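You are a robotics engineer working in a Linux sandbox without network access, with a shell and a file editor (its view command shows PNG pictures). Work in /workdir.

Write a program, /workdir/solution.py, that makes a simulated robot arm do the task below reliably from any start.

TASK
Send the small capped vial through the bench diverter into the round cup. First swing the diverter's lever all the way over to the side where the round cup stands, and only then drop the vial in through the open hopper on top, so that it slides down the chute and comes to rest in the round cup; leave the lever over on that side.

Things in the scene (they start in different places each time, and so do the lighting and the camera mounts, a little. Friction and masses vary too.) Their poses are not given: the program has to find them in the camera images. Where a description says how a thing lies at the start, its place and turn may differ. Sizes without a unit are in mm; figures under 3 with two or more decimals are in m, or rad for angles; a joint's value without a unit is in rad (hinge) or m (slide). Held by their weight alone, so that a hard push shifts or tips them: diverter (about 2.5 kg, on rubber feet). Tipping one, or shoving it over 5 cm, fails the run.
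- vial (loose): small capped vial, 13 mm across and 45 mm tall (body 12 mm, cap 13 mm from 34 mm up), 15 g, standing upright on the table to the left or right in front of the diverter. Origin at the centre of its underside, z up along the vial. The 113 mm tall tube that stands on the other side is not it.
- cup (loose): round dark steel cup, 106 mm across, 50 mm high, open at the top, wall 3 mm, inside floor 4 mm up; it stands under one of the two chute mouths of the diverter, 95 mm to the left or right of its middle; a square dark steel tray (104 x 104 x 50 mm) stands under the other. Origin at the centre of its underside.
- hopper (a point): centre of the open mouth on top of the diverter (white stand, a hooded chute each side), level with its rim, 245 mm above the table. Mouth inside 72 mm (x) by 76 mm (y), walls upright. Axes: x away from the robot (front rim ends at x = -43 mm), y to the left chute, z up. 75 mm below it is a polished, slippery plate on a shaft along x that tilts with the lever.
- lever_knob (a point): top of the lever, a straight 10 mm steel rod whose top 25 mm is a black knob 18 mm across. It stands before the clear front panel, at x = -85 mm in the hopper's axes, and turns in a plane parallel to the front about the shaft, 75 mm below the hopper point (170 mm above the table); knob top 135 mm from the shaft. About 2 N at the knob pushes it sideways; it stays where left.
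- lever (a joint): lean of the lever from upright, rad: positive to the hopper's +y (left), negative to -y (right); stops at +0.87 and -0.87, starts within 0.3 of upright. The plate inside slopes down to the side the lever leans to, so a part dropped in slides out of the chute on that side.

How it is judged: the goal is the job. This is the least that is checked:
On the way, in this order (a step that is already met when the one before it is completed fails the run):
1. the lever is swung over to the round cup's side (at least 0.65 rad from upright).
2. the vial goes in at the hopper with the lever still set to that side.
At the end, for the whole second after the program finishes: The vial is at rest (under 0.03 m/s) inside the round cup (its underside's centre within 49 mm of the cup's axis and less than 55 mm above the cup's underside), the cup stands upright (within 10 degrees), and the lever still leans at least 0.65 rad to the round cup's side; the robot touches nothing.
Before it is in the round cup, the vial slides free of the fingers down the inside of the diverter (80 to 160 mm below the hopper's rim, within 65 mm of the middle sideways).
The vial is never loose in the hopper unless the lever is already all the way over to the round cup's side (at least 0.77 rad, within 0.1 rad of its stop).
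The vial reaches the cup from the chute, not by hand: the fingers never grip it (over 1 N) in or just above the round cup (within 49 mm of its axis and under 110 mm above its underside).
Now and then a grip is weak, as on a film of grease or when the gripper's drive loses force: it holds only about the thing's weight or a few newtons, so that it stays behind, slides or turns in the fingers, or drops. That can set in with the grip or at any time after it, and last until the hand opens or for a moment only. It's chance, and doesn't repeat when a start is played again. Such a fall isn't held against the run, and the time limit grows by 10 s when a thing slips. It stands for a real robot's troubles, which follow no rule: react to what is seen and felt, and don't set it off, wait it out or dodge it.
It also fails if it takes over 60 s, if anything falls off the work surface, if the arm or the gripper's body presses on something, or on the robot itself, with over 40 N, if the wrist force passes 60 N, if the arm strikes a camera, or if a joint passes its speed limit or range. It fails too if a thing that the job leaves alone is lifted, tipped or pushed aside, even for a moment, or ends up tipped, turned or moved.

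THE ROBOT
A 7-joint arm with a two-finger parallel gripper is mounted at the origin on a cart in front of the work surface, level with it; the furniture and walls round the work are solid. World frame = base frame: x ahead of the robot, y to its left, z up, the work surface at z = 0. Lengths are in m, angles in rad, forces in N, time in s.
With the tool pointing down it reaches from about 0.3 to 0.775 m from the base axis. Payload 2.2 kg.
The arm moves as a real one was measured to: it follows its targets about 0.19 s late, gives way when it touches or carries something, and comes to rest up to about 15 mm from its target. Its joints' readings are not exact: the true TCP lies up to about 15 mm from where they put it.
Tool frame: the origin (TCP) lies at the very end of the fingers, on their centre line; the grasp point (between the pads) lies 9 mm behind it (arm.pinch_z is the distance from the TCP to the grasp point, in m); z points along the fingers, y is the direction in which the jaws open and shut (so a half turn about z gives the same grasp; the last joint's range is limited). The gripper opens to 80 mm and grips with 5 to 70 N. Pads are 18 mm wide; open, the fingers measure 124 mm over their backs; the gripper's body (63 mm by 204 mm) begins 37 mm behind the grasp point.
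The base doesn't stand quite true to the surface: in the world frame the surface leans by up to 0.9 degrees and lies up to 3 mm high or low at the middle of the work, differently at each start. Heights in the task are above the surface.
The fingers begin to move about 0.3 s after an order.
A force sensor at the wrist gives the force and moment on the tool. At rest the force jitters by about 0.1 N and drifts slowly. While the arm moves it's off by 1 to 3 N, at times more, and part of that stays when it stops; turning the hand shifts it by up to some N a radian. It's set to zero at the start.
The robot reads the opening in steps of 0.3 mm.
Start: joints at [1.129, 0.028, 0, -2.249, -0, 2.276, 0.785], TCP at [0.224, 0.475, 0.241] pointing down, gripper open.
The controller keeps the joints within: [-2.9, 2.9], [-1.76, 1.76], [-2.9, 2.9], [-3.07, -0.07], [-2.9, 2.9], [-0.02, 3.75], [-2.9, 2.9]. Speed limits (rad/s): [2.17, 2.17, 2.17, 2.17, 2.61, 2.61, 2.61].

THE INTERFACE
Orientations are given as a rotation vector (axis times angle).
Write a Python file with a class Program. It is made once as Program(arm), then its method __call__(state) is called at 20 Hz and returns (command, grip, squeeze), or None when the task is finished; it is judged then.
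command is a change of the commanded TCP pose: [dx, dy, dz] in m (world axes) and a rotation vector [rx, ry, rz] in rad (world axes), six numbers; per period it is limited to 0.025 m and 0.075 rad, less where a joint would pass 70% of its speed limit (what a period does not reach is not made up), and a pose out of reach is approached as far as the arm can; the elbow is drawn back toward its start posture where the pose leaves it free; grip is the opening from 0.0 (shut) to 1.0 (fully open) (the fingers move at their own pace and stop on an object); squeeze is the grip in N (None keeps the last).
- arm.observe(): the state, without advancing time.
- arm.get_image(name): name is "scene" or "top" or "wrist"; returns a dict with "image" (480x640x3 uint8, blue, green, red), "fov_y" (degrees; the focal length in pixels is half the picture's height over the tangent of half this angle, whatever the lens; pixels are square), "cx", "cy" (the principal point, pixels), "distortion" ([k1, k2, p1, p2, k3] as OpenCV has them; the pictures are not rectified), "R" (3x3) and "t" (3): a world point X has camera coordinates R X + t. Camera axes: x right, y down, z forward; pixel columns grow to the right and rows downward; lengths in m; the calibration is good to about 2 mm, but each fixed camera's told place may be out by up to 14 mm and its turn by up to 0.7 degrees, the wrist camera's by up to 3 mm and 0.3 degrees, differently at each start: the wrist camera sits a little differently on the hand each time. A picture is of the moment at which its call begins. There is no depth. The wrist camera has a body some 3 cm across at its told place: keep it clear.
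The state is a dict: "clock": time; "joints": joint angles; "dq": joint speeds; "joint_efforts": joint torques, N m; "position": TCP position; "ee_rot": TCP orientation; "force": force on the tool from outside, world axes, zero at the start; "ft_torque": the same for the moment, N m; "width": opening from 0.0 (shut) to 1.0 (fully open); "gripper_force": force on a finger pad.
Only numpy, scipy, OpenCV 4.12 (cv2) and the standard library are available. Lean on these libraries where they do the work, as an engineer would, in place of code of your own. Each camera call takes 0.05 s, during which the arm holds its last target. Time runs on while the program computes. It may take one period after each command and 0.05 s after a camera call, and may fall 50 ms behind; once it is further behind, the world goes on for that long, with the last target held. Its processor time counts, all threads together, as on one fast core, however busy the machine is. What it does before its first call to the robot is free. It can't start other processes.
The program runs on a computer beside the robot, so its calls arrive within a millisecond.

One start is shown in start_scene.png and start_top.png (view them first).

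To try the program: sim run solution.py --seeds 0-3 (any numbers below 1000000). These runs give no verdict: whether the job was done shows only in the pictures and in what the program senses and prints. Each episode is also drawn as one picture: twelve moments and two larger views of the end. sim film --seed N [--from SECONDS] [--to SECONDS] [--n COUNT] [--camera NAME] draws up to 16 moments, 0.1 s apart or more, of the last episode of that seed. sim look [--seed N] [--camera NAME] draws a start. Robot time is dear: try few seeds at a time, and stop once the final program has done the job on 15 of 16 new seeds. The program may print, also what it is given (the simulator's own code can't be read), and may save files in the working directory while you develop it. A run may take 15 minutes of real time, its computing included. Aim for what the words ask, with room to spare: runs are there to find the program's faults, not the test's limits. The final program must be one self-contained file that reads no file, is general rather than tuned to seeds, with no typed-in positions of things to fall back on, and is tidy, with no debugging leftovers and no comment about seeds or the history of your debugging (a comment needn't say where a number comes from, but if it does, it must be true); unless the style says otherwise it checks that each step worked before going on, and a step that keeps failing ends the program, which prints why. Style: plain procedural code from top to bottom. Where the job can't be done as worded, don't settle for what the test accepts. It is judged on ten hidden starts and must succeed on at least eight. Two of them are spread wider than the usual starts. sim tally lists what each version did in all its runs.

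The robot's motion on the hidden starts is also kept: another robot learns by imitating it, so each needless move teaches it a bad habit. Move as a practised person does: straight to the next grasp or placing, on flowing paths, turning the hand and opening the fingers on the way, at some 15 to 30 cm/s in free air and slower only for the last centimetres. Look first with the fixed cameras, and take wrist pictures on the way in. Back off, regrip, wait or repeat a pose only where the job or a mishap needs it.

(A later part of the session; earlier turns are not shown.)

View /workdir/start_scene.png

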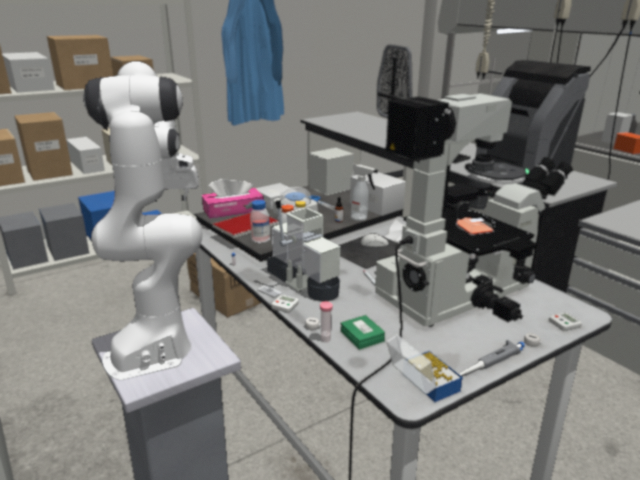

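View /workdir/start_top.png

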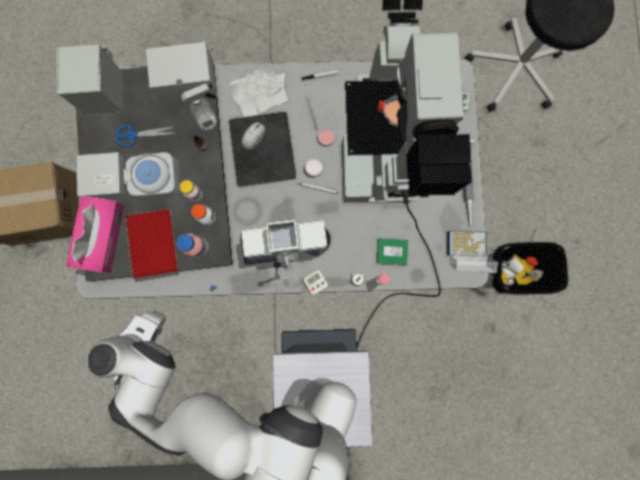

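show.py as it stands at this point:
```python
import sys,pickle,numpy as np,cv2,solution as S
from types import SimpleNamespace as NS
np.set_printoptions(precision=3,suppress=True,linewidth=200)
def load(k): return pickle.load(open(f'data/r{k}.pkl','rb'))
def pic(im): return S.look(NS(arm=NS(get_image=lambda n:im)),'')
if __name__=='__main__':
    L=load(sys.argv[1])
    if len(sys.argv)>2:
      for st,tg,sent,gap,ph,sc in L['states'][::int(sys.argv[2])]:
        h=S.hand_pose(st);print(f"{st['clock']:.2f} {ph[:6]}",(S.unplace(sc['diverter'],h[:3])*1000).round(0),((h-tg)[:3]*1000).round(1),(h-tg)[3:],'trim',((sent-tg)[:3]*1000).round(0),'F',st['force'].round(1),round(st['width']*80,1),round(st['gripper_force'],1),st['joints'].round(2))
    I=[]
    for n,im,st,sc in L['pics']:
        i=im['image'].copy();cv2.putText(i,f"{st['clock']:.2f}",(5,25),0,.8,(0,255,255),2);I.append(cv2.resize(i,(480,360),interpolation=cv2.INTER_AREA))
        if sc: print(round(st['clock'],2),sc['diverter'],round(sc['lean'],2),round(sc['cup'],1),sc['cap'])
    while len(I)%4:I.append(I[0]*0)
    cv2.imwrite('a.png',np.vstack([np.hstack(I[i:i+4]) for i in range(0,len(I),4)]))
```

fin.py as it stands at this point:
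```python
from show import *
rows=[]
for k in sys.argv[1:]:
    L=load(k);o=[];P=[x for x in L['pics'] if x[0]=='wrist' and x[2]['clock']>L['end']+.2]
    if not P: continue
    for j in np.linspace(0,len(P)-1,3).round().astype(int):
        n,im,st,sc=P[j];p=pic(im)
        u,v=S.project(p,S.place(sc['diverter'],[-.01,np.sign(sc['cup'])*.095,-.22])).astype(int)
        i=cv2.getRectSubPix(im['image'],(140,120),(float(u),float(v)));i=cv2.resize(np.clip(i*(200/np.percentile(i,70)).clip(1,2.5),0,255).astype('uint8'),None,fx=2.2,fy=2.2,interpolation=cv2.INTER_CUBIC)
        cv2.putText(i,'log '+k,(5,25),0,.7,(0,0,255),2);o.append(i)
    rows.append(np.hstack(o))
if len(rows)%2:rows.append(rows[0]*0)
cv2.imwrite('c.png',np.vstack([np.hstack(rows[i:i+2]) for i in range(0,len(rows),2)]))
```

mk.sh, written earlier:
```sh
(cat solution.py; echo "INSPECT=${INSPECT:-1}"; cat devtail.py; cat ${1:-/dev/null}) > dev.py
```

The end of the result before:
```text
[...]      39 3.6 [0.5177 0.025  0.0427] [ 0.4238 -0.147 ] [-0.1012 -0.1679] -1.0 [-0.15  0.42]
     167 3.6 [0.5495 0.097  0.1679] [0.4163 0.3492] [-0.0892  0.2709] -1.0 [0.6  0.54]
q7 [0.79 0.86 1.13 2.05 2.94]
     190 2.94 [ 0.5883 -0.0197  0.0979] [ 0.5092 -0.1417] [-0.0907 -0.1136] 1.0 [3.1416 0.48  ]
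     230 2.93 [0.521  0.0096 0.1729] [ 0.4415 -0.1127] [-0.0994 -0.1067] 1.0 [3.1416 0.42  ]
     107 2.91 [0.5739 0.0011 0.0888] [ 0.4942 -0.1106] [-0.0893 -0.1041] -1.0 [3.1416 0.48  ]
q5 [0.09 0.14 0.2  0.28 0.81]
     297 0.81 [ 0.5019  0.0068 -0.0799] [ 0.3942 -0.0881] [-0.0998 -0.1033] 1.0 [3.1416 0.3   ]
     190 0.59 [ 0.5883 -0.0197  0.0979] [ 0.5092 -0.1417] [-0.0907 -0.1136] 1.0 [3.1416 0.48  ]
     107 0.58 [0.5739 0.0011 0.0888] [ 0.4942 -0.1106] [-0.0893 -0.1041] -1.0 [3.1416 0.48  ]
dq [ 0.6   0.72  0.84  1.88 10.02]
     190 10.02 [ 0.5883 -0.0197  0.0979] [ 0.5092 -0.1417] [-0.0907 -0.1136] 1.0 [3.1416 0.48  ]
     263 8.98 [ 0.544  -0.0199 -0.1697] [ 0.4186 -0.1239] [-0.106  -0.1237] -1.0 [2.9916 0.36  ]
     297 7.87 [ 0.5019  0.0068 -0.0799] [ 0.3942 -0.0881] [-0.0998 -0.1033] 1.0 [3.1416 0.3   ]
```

```bash
cd /workdir; sh mk.sh; for s in 210 179 212 100; do sim run dev.py --seeds $s; done; cat > summ.py <<'E'
from show import *
for k in sys.argv[1:]:
    L=load(k);St=[x for x in L['states'] if x[0]['clock']<=L['end']];ph=[x[4] for x in St]
    t={}
    for x in St:t.setdefault(x[4],x[0]['clock'])
    i=ph.index('carry_to_hopper') if 'carry_to_hopper' in ph else -1;st,tg,sent,_,_,sc=St[i]
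    Q=np.array([x[0]['joints'] for x in St]);F=[np.linalg.norm(x[0]['force']) for x in St]
    held=[]
    for n,im,s_,c in L['pics']:
        if n=='wrist' and .13<s_['width']<.18 and s_['gripper_force']>0 and s_['clock']>t.get('carry_to_hopper',99):
            p=pic(im);R=S.Rotation.from_rotvec(s_['ee_rot']);g=s_['position']+R.apply([0,0,-.012]);ol=S.cap_outline(p,g,.03)
            if ol is not None: held=(S.outline_centre(ol)-S.project(p,g)).round(0)
    print(k,{a[:5]:round(b,1) for a,b in t.items()},'grip err',((st['position']-tg[:3])*1e3).round(1),'held px',held,'trim',(abs(np.array([x[2]-x[1] for x in St]))[:,:3].max()*1e3).round(),'q4',Q[:,3].min().round(2),'q5',abs(Q[:,4]).max().round(2),'q6',Q[:,5].max().round(2),'q7',abs(Q[:,6]).max().round(2),'F',round(max(F),1))
E
python3 summ.py 5 6 7 8; python3 fin.py 5 6 7 8; python3 show.py 5 >/dev/null
```

View /workdir/c.png

View /workdir/a.png

```text
seed 210: ran (7.92 s, 0.12 s of it while the program computed)
  peaks (forces smoothed over 0.04 s; joint_speed as a share of its limit): {'wrist_N': 8.08, 'joint_speed': 0.33}
  printed:
    grasp (array([2.9916, 0.48  ]), np.float64(0.01594467367449204)) vial [-0.0979 -0.137  -0.2067]
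    lean [-0.81  1.23] cup -2.3
    Stopped: the hand met something hard on its way to the lever's stop.
    END at 6.525
    log 5
seed 210 drawn, picture: /workdir/pics/film_10_210.png
1 run
seed 179: ran (19.4 s, 0.05 s of it while the program computed)
  peaks (forces smoothed over 0.04 s; joint_speed as a share of its limit): {'wrist_N': 5.62, 'joint_speed': 0.49}
  printed:
    grasp (array([2.6916, 0.24  ]), np.float64(0.014403221672242101)) vial [-0.0905  0.1087 -0.2048]
    lean [-0.88  1.62] cup -3.2
    END at 13.45
    log 6
seed 179 drawn, picture: /workdir/pics/film_11_179.png
1 run
seed 212: stopped at 7.42 s: the arm or the gripper's body pressed on something with over 40 N (arm wrist1 on lever_c4) (7.42 s, 0.07 s of it while the program computed)
  peaks (forces smoothed over 0.04 s; joint_speed as a share of its limit): {'wrist_N': 3.84, 'joint_speed': 0.38}
  printed:
    grasp (array([-1.6416,  0.    ]), np.float64(0.00711068797606762)) vial [-0.0625 -0.1649 -0.2067]
    lean [-0.86  1.64] cup -3.6
seed 212 drawn, picture: /workdir/pics/film_12_212.png
1 run
seed 100: ran (21.48 s, 0.63 s of it while the program computed)
  peaks (forces smoothed over 0.04 s; joint_speed as a share of its limit): {'wrist_N': 22.51, 'joint_speed': 0.65}
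  printed:
    grasp (array([2.8416, 0.42  ]), np.float64(0.008817129530102462)) vial [-0.0817  0.1469 -0.205 ]
    lean [0.84 1.12] cup 4.8
    The vial slipped from the fingers.
    grasp (array([2.2416, 0.12  ]), np.float64(0.0064055979871730185)) vial [-0.0769  0.1506 -0.2243]
    posture (array([0.5409, 0.2254, 0.0134]), array([0., 0., 1.]))
    grasp (array([2.2416, 0.18  ]), np.float64(-0.00511585318698729)) vial [-0.0615  0.1409 -0.2345]
    Stopped: the vial has fallen where there is no room for the hand.
    END at 19.925
    log 7
seed 100 drawn, picture: /workdir/pics/film_13_100.png
1 run
5 {'swing': 0.0, 'leave': 4.2, '': 6.5} grip err [-4.  -5.1 -6.8] held px [] trim 14.0 q4 -2.82 q5 0.22 q6 2.58 q7 0.98 F 13.4
6 {'swing': 0.0, 'leave': 3.6, 'grip_': 9.0, 'carry': 9.8, 'relea': 12.4, '': 13.4} grip err [ 2.7  0.6 -2.1] held px [-2.  7.] trim 15.0 q4 -2.68 q5 0.2 q6 3.16 q7 2.12 F 6.3
7 {'swing': 0.0, 'leave': 4.3, 'grip_': 10.8, 'carry': 11.5, 'find_': 11.6, '': 19.9} grip err [ 3.4  1.  -2.3] held px [] trim 16.0 q4 -2.69 q5 0.2 q6 3.32 q7 1.78 F 15.9
Traceback (most recent call last):
  File "/workdir/summ.py", line 3, in <module>
    L=load(k);St=[x for x in L['states'] if x[0]['clock']<=L['end']];ph=[x[4] for x in St]
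  File "/workdir/show.py", line 4, in load
    def load(k): return pickle.load(open(f'data/r{k}.pkl','rb'))
                                    ~~~~^^^^^^^^^^^^^^^^^^^^^^^
FileNotFoundError: [Errno 2] No such file or directory: 'data/r8.pkl'
Traceback (most recent call last):
  File "/workdir/fin.py", line 4, in <module>
    L=load(k);o=[];P=[x for x in L['pics'] if x[0]=='wrist' and x[2]['clock']>L['end']+.2]
  File "/workdir/show.py", line 4, in load
    def load(k): return pickle.load(open(f'data/r{k}.pkl','rb'))
                                    ~~~~^^^^^^^^^^^^^^^^^^^^^^^
FileNotFoundError: [Errno 2] No such file or directory: 'data/r8.pkl'
```

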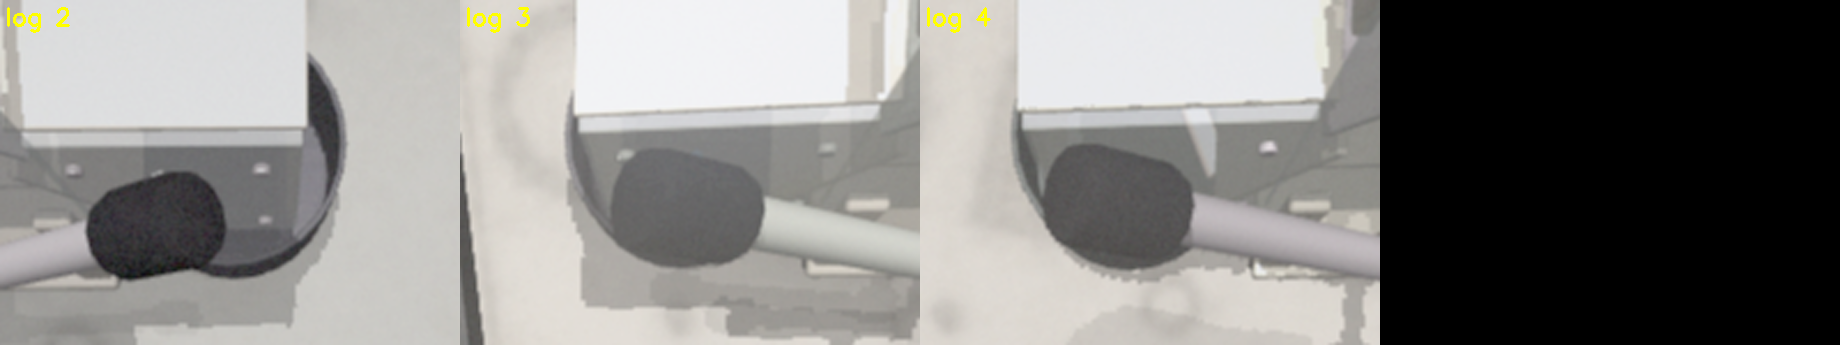

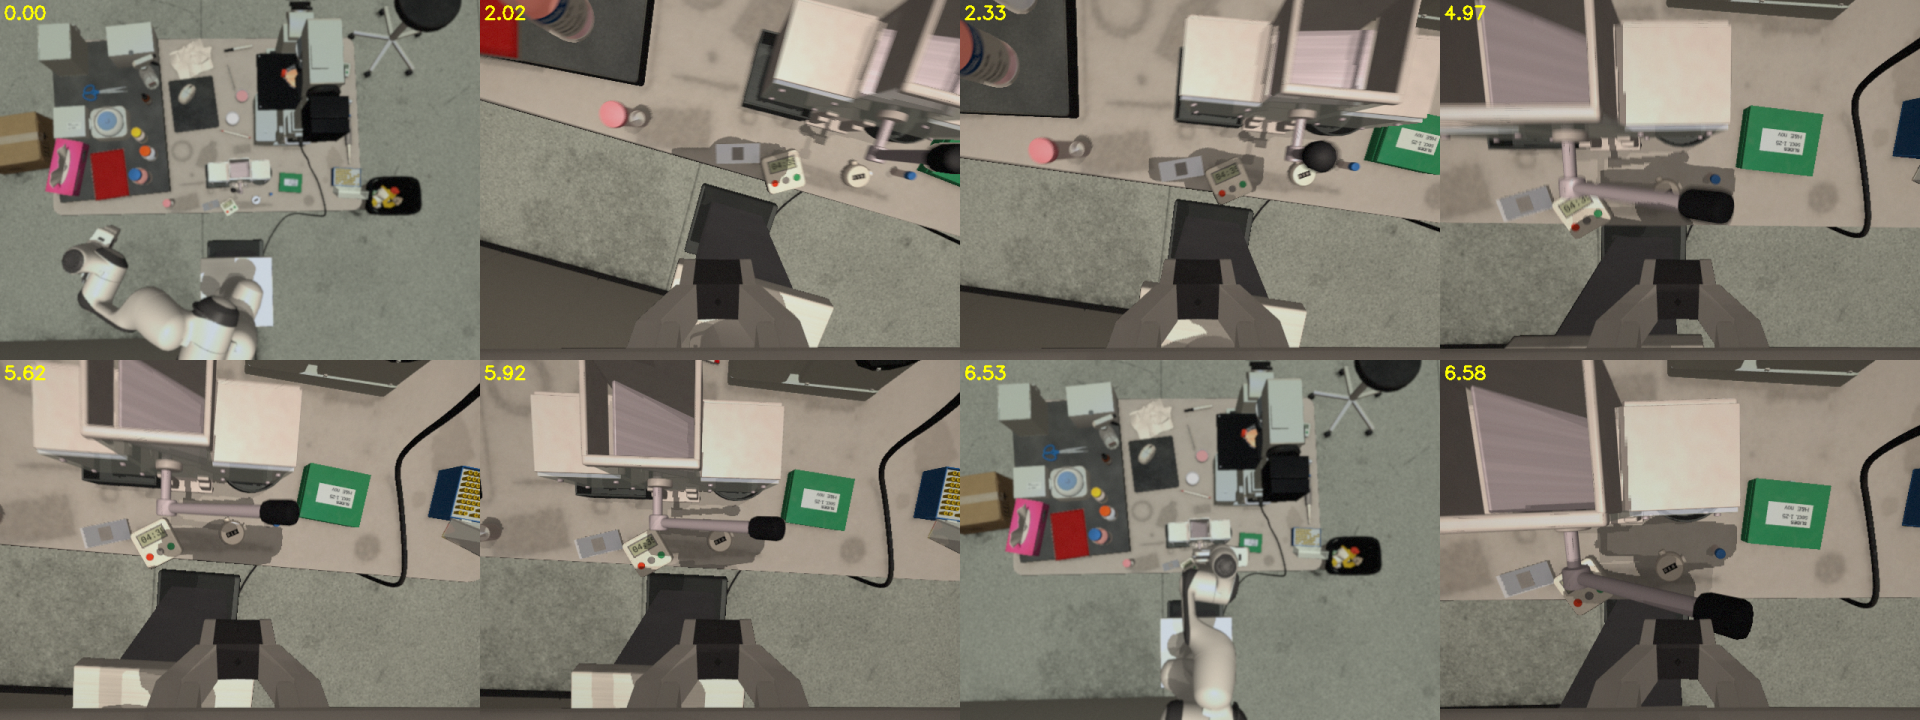

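```bash
cd /workdir; python3 show.py 5 2 | awk '$1>2.0' | cut -c1-175; cat > t11.py <<'E'
from show import *
o=[]
for k in sys.argv[1:]:
  L=load(k)
  for n,im,st,sc in L['pics']:
    if n!='wrist' or st['clock']>6.5 or S.unplace(sc['diverter'],st['position'])[2]<-.0: continue
    p=pic(im);s=NS(**sc);old=s.diverter
    pose=S.search_diverter(p,old[:3],.015 if s.closely_seen else .045,old[5]+np.arange(-.06,.061,.03))
    p2,sh=S.fit_diverter(p,pose,old,[0.02, 0.02, 0.005, 0.008, 0.008, 0.05]);l=S.measure_lean(p,p2)
    print(k,round(st['clock'],2),S.unplace(old,st['position']),pose,p2,round(sh,2),np.round(l,2),round(S.cup_evidence(p,p2),2))
    i=im['image'].copy();kn=S.cylinder(.009,.11,.135)@S.Rotation.from_rotvec([l[0],0,0]).as_matrix()+S.SHAFT
    for u in S.project(p,S.place(p2,np.vstack([S.EDGE_POINTS.reshape(-1,3),kn]))): cv2.circle(i,tuple(np.rint(u).astype(int)),1,(0,0,255),-1)
    cv2.putText(i,f"{k} {st['clock']:.2f}",(5,25),0,.8,(0,255,255),2);o.append(i[:380])
while len(o)%3:o.append(o[0]*0)
cv2.imwrite('a.png',np.vstack([np.hstack(o[i:i+3]) for i in range(0,len(o),3)]))
E
python3 t11.py 5 7
```

View /workdir/a.png

```text
2.12 swing_ [-149.  146.   93.] [-30.4  45.6  11.5] [ 0.127 -0.042 -0.001] trim [-11.   2.  -0.] F [ 1.1 -1.7  0.4] 0.5 0.0 [ 0.5  -0.68 -0.22 -2.69 -0.19  2.2   0.97]
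2.23 swing_ [-143.  128.   91.] [-32.9  43.2  16.5] [ 0.119 -0.036 -0.001] trim [-10.   3.  -0.] F [-0.6  0.1 -0.4] 0.5 0.0 [ 0.46 -0.68 -0.23 -2.7  -0.2   2.22  0.98]
2.33 swing_ [-141.   97.   88.] [-38.3  30.6  27.8] [ 0.095 -0.026  0.001] trim [-8.  3. -1.] F [ 0.1 -1.1  0.2] 0.5 0.0 [ 0.42 -0.67 -0.25 -2.7  -0.21  2.26  0.98]
2.48 swing_ [-130.   74.   79.] [-35.1   4.9  30.2] [ 0.038 -0.011  0.004] trim [-6.  3. -1.] F [-0.2 -1.9  0. ] 0.5 0.0 [ 0.37 -0.63 -0.26 -2.71 -0.22  2.32  0.98]
2.58 swing_ [-121.   69.   71.] [-32.4   1.7  30.5] [0.021 0.001 0.004] trim [-5.  3. -2.] F [-0.3 -1.2  0.8] 0.5 0.0 [ 0.35 -0.6  -0.26 -2.71 -0.22  2.38  0.98]
2.67 swing_ [-111.   70.   59.] [-25.4   7.6  19.5] [ 0.017  0.008 -0.   ] trim [-3.  1. -2.] F [ 0.2 -0.   0.5] 0.5 0.0 [ 0.35 -0.55 -0.26 -2.71 -0.22  2.43  0.98]
2.77 swing_ [-104.   70.   46.] [-18.8  17.4   3.3] [ 0.015  0.004 -0.007] trim [-1.  0. -2.] F [-0.3  0.7 -0.5] 0.5 0.0 [ 0.35 -0.5  -0.26 -2.71 -0.22  2.47  0.98]
2.88 swing_ [-99.  66.  37.] [-13.8  24.2  -7.3] [ 0.006 -0.007 -0.014] trim [ 1.  0. -1.] F [-0.3  0.3 -0.8] 0.5 0.0 [ 0.34 -0.46 -0.26 -2.7  -0.22  2.49  0.98]
2.98 swing_ [-94.  59.  36.] [-9.2 27.9 -9.8] [-0.008 -0.011 -0.018] trim [ 3.  1. -1.] F [-4.6  2.1  1.8] 0.5 2.4 [ 0.32 -0.44 -0.26 -2.69 -0.22  2.49  0.98]
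3.08 swing_ [-91.  50.  39.] [-6.3 30.9 -7.7] [-0.013 -0.006 -0.018] trim [ 3.  1. -0.] F [-4.1  1.9  1.9] 0.5 2.2 [ 0.3  -0.44 -0.26 -2.68 -0.22  2.49  0.96]
3.17 swing_ [-89.  40.  41.] [-4.3 31.8 -5.1] [-0.014 -0.    -0.017] trim [ 4.  0. -0.] F [-4.   1.4  2.1] 0.5 2.2 [ 0.28 -0.44 -0.27 -2.67 -0.22  2.49  0.94]
3.27 swing_ [-88.  28.  43.] [-3.1 31.2 -2.3] [-0.014  0.003 -0.014] trim [4. 0. 0.] F [-4.2  1.   1.1] 0.5 1.8 [ 0.26 -0.44 -0.28 -2.67 -0.22  2.49  0.91]
3.38 swing_ [-88.  16.  43.] [-3.2 30.2 -0.1] [-0.012  0.003 -0.01 ] trim [5. 0. 1.] F [-2.3  1.3 -0.1] 0.5 1.1 [ 0.24 -0.44 -0.28 -2.67 -0.21  2.49  0.88]
3.48 swing_ [-88.   5.  43.] [-3.  29.4  3. ] [-0.009  0.003 -0.007] trim [ 5. -0.  2.] F [-0.8  1.4 -1. ] 0.5 0.8 [ 0.22 -0.43 -0.29 -2.66 -0.21  2.49  0.85]
3.58 swing_ [-87.  -6.  42.] [-2.4 29.   6.5] [-0.007  0.002 -0.005] trim [ 5. -0.  2.] F [ 0.3  1.8 -0.9] 0.5 0.8 [ 0.21 -0.43 -0.3  -2.66 -0.21  2.49  0.82]
3.67 swing_ [-87. -16.  40.] [-2.4 28.6  9.7] [-0.005 -0.003 -0.004] trim [ 5. -0.  2.] F [ 0.4  1.7 -0.6] 0.5 0.8 [ 0.19 -0.42 -0.3  -2.65 -0.21  2.49  0.8 ]
3.77 swing_ [-87. -26.  38.] [-2.3 27.9 13. ] [-0.003 -0.006 -0.004] trim [ 6. -1.  2.] F [-0.6  1.8 -0.5] 0.5 0.8 [ 0.17 -0.41 -0.31 -2.65 -0.21  2.5   0.77]
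3.88 swing_ [-87. -36.  34.] [-2.  26.4 15.2] [-0.002 -0.006 -0.003] trim [ 6. -1.  2.] F [-1.1  1.5 -0.6] 0.5 0.8 [ 0.15 -0.39 -0.31 -2.65 -0.2   2.51  0.75]
3.98 swing_ [-86. -46.  29.] [-1.5 22.6 15.2] [-0.002 -0.005 -0.001] trim [ 6. -2.  2.] F [-1.   1.2 -0.4] 0.5 0.8 [ 0.13 -0.38 -0.32 -2.65 -0.2   2.53  0.72]
4.08 swing_ [-86. -55.  24.] [-0.7 16.7 12.8] [-0.001 -0.004 -0.001] trim [ 6. -2.  2.] F [-1.   1.9  0.5] 0.5 0.8 [ 0.11 -0.36 -0.32 -2.65 -0.2   2.55  0.7 ]
4.17 leave_ [-86. -62.  18.] [-0.1 10.   8.3] [-0.001 -0.004 -0.   ] trim [ 6. -2.  2.] F [-1.1  1.   0.4] 0.5 0.7 [ 0.1  -0.34 -0.32 -2.65 -0.19  2.56  0.68]
4.28 leave_ [-85. -67.  14.] [0.4 4.8 4.1] [-0.001 -0.004 -0.   ] trim [ 6. -3.  1.] F [-0.6  1.2  0.5] 0.5 0.7 [ 0.09 -0.33 -0.32 -2.65 -0.19  2.58  0.66]
4.38 leave_ [-85. -70.  12.] [1.4 1.6 1.3] [-0.001 -0.003  0.001] trim [ 6. -3.  1.] F [-1.8  1.1  2.6] 0.5 1.8 [ 0.08 -0.32 -0.32 -2.65 -0.18  2.58  0.65]
4.47 leave_ [-85. -71.  12.] [ 5.5 -2.3 -4.2] [-0.001 -0.003  0.002] trim [ 5. -4.  0.] F [-1.7  1.7  1.6] 0.5 1.3 [ 0.07 -0.32 -0.31 -2.65 -0.17  2.58  0.65]
4.58 leave_ [-85. -70.  13.] [ 19.3  -5.2 -10.8] [-0.    -0.002  0.001] trim [ 5. -4. -0.] F [-1.5  2.4  1. ] 0.5 1.2 [ 0.06 -0.32 -0.3  -2.65 -0.17  2.58  0.64]
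4.67 leave_ [-84. -69.  14.] [ 42.4  -4.7 -13.1] [ 0.002 -0.    -0.002] trim [ 5. -4. -1.] F [-0.5  1.6 -0.1] 0.5 0.7 [ 0.05 -0.32 -0.29 -2.65 -0.17  2.58  0.64]
4.78 leave_ [-87. -69.  16.] [ 58.8  -3.7 -10.7] [-0.006  0.005 -0.004] trim [ 3. -4. -0.] F [1.1 0.4 0.4] 0.5 0.0 [ 0.03 -0.33 -0.27 -2.65 -0.17  2.58  0.64]
4.88 leave_ [-99. -70.  18.] [57.8 -4.  -7.3] [-0.064  0.005 -0.002] trim [ 1. -3.  1.] F [0.9 0.4 0.5] 0.5 0.0 [ 0.01 -0.37 -0.25 -2.68 -0.17  2.57  0.64]
4.97 swing_ [-117.  -72.   20.] [43.3 -5.6 -7.2] [-0.09   0.003  0.004] trim [-2. -1.  2.] F [ 0.1 -0.4  0.6] 0.5 0.0 [-0.02 -0.43 -0.24 -2.73 -0.17  2.55  0.62]
5.12 swing_ [-141.  -72.   23.] [ 16.9  -7.3 -10.1] [-0.035  0.002  0.012] trim [-4.  0.  3.] F [-0.7 -0.8 -0.7] 0.5 0.0 [-0.05 -0.52 -0.24 -2.79 -0.18  2.52  0.56]
5.22 swing_ [-150.  -69.   27.] [  3.   -7.6 -21.7] [-0.007  0.006  0.016] trim [-6.  1.  3.] F [-0.9 -0.3 -0.2] 0.5 0.0 [-0.05 -0.57 -0.24 -2.81 -0.19  2.5   0.54]
5.33 swing_ [-153.  -66.   33.] [ -8.8  -8.2 -36.1] [0.019 0.007 0.014] trim [-8.  1.  2.] F [-0.3 -1.1 -0. ] 0.5 0.0 [-0.05 -0.59 -0.23 -2.82 -0.19  2.48  0.54]
5.42 swing_ [-154.  -62.   42.] [-17.4  -8.7 -41.3] [0.045 0.007 0.007] trim [-8.  1.  2.] F [-0.5 -0.2 -1.6] 0.5 0.0 [-0.05 -0.62 -0.22 -2.81 -0.19  2.45  0.54]
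5.53 swing_ [-150.  -60.   57.] [-20.9  -8.8 -31.4] [0.056 0.008 0.   ] trim [-8.  0.  1.] F [-0.4 -0.4 -0.8] 0.5 0.0 [-0.05 -0.63 -0.2  -2.78 -0.18  2.41  0.55]
5.62 swing_ [-140.  -51.   71.] [-23.3  -9.2  -7.7] [ 0.059  0.017 -0.002] trim [-8.  0.  0.] F [-0.1 -1.1  1.6] 0.5 0.0 [-0.05 -0.64 -0.18 -2.74 -0.16  2.37  0.57]
5.78 swing_ [-132.  -47.   86.] [-24.1  -5.3  19. ] [ 0.046  0.031 -0.002] trim [-7.  0.  0.] F [-0.  -0.4  1.7] 0.5 0.0 [-0.05 -0.64 -0.16 -2.71 -0.14  2.35  0.58]
5.88 swing_ [-129.  -44.   84.] [-29.4  -1.8  30.3] [ 0.034  0.026 -0.001] trim [-5.  0.  1.] F [ 0.1 -0.3  1.1] 0.5 0.0 [-0.05 -0.62 -0.15 -2.7  -0.13  2.35  0.6 ]
6.03 swing_ [-123.  -51.   75.] [-32.    7.4  41.7] [ 0.024  0.007 -0.001] trim [-2.  0.  1.] F [-0.3  0.3  0.4] 0.5 0.0 [-0.05 -0.57 -0.14 -2.69 -0.12  2.38  0.61]
6.12 swing_ [-115.  -51.   63.] [-28.6  12.4  42.7] [ 0.021  0.002 -0.001] trim [-0.  0.  1.] F [-0.4  0.2  1.2] 0.5 0.0 [-0.05 -0.52 -0.14 -2.69 -0.11  2.41  0.61]
6.22 swing_ [-106.  -54.   48.] [-20.6  16.8  35.7] [ 0.014  0.003 -0.002] trim [1. 0. 1.] F [-0.2 -0.1 -1. ] 0.5 0.0 [-0.06 -0.46 -0.14 -2.69 -0.1   2.47  0.61]
6.33 swing_ [-99. -59.  31.] [-13.3  15.6  22.7] [ 0.004 -0.003 -0.004] trim [3. 0. 1.] F [-0.2 -0.4  0.2] 0.5 0.0 [-0.07 -0.4  -0.14 -2.68 -0.1   2.52  0.61]
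6.42 swing_ [-94. -65.  18.] [-7.6  1.8  2.3] [-0.007 -0.011 -0.008] trim [4. 0. 1.] F [-0.2 -0.8 -0. ] 0.5 0.0 [-0.08 -0.35 -0.14 -2.67 -0.1   2.55  0.61]
6.53  [-90. -69.  10.] [-4.  -5.1 -6.8] [-0.015 -0.019 -0.01 ] trim [4. 0. 1.] F [-9.  -1.2  9.8] 0.5 5.6 [-0.09 -0.32 -0.14 -2.66 -0.1   2.57  0.61]
2.02 [ 0.52  -0.04   0.244 -0.     0.     0.039] 0.24 -0.5 [ 0.43  -0.184  0.039]
2.33 [ 0.52  -0.04   0.244 -0.     0.     0.039] 0.24 -0.5 [ 0.43  -0.184  0.039]
4.97 [ 0.526 -0.028  0.247 -0.015 -0.01   0.038] -0.87 -2.3 [ 0.436 -0.172  0.042]
5.62 [ 0.526 -0.028  0.247 -0.015 -0.01   0.038] -0.81 -2.3 [ 0.436 -0.172  0.042]
5.92 [ 0.521 -0.032  0.25   0.001 -0.001  0.048] -0.76 -4.3 [ 0.431 -0.176  0.044]
6.53 [ 0.522 -0.026  0.243 -0.024  0.003  0.042] -0.91 -6.4 [ 0.431 -0.169  0.038]
6.58 [ 0.522 -0.026  0.243 -0.024  0.003  0.042] -0.91 -6.4 [ 0.431 -0.169  0.038]
5 2.02 [-0.156  0.167  0.095] [ 0.532 -0.034  0.244  0.     0.     0.099] [ 0.528 -0.031  0.247  0.022 -0.016  0.057] 0.28 [0.24 1.12] -0.61
5 2.33 [-0.135  0.11   0.088] [ 0.529 -0.031  0.244  0.     0.     0.039] [ 0.526 -0.028  0.247 -0.015 -0.01   0.038] 0.61 [0.25 1.54] -0.89
5 4.97 [-0.117 -0.072  0.02 ] [ 0.52  -0.034  0.247  0.     0.     0.068] [ 0.519 -0.036  0.248 -0.014  0.004  0.052] 0.28 [-0.76  1.03] -0.32
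5 5.62 [-0.144 -0.057  0.074] [ 0.523 -0.031  0.247  0.     0.     0.038] [ 0.521 -0.032  0.25   0.001 -0.001  0.048] 0.48 [-0.76  1.54] -0.97
5 5.92 [-0.128 -0.043  0.081] [ 0.521 -0.029  0.25   0.     0.     0.048] [ 0.522 -0.026  0.243 -0.024  0.003  0.042] 0.78 [-0.91  1.92] -1.07
7 2.07 [-0.213  0.076  0.101] [ 0.591  0.057  0.245 -0.    -0.    -0.167] [ 0.582  0.062  0.259 -0.002 -0.007 -0.133] 0.18 [0.04 0.64] 0.57
7 2.37 [-0.177  0.017  0.102] [ 0.591  0.069  0.245 -0.    -0.    -0.137] [ 0.589  0.072  0.246  0.002 -0.015 -0.155] 0.37 [-0.07  1.1 ] 1.08
7 2.67 [-0.148 -0.04   0.094] [ 0.589  0.075  0.246 -0.    -0.    -0.125] [ 0.586  0.073  0.246 -0.004 -0.    -0.134] 0.4 [-0.03  1.19] 0.95
7 5.11 [-0.11   0.074  0.041] [ 0.586  0.079  0.246 -0.    -0.    -0.134] [ 0.585  0.08   0.249 -0.012  0.017 -0.145] 0.44 [0.84 1.12] 0.48
```

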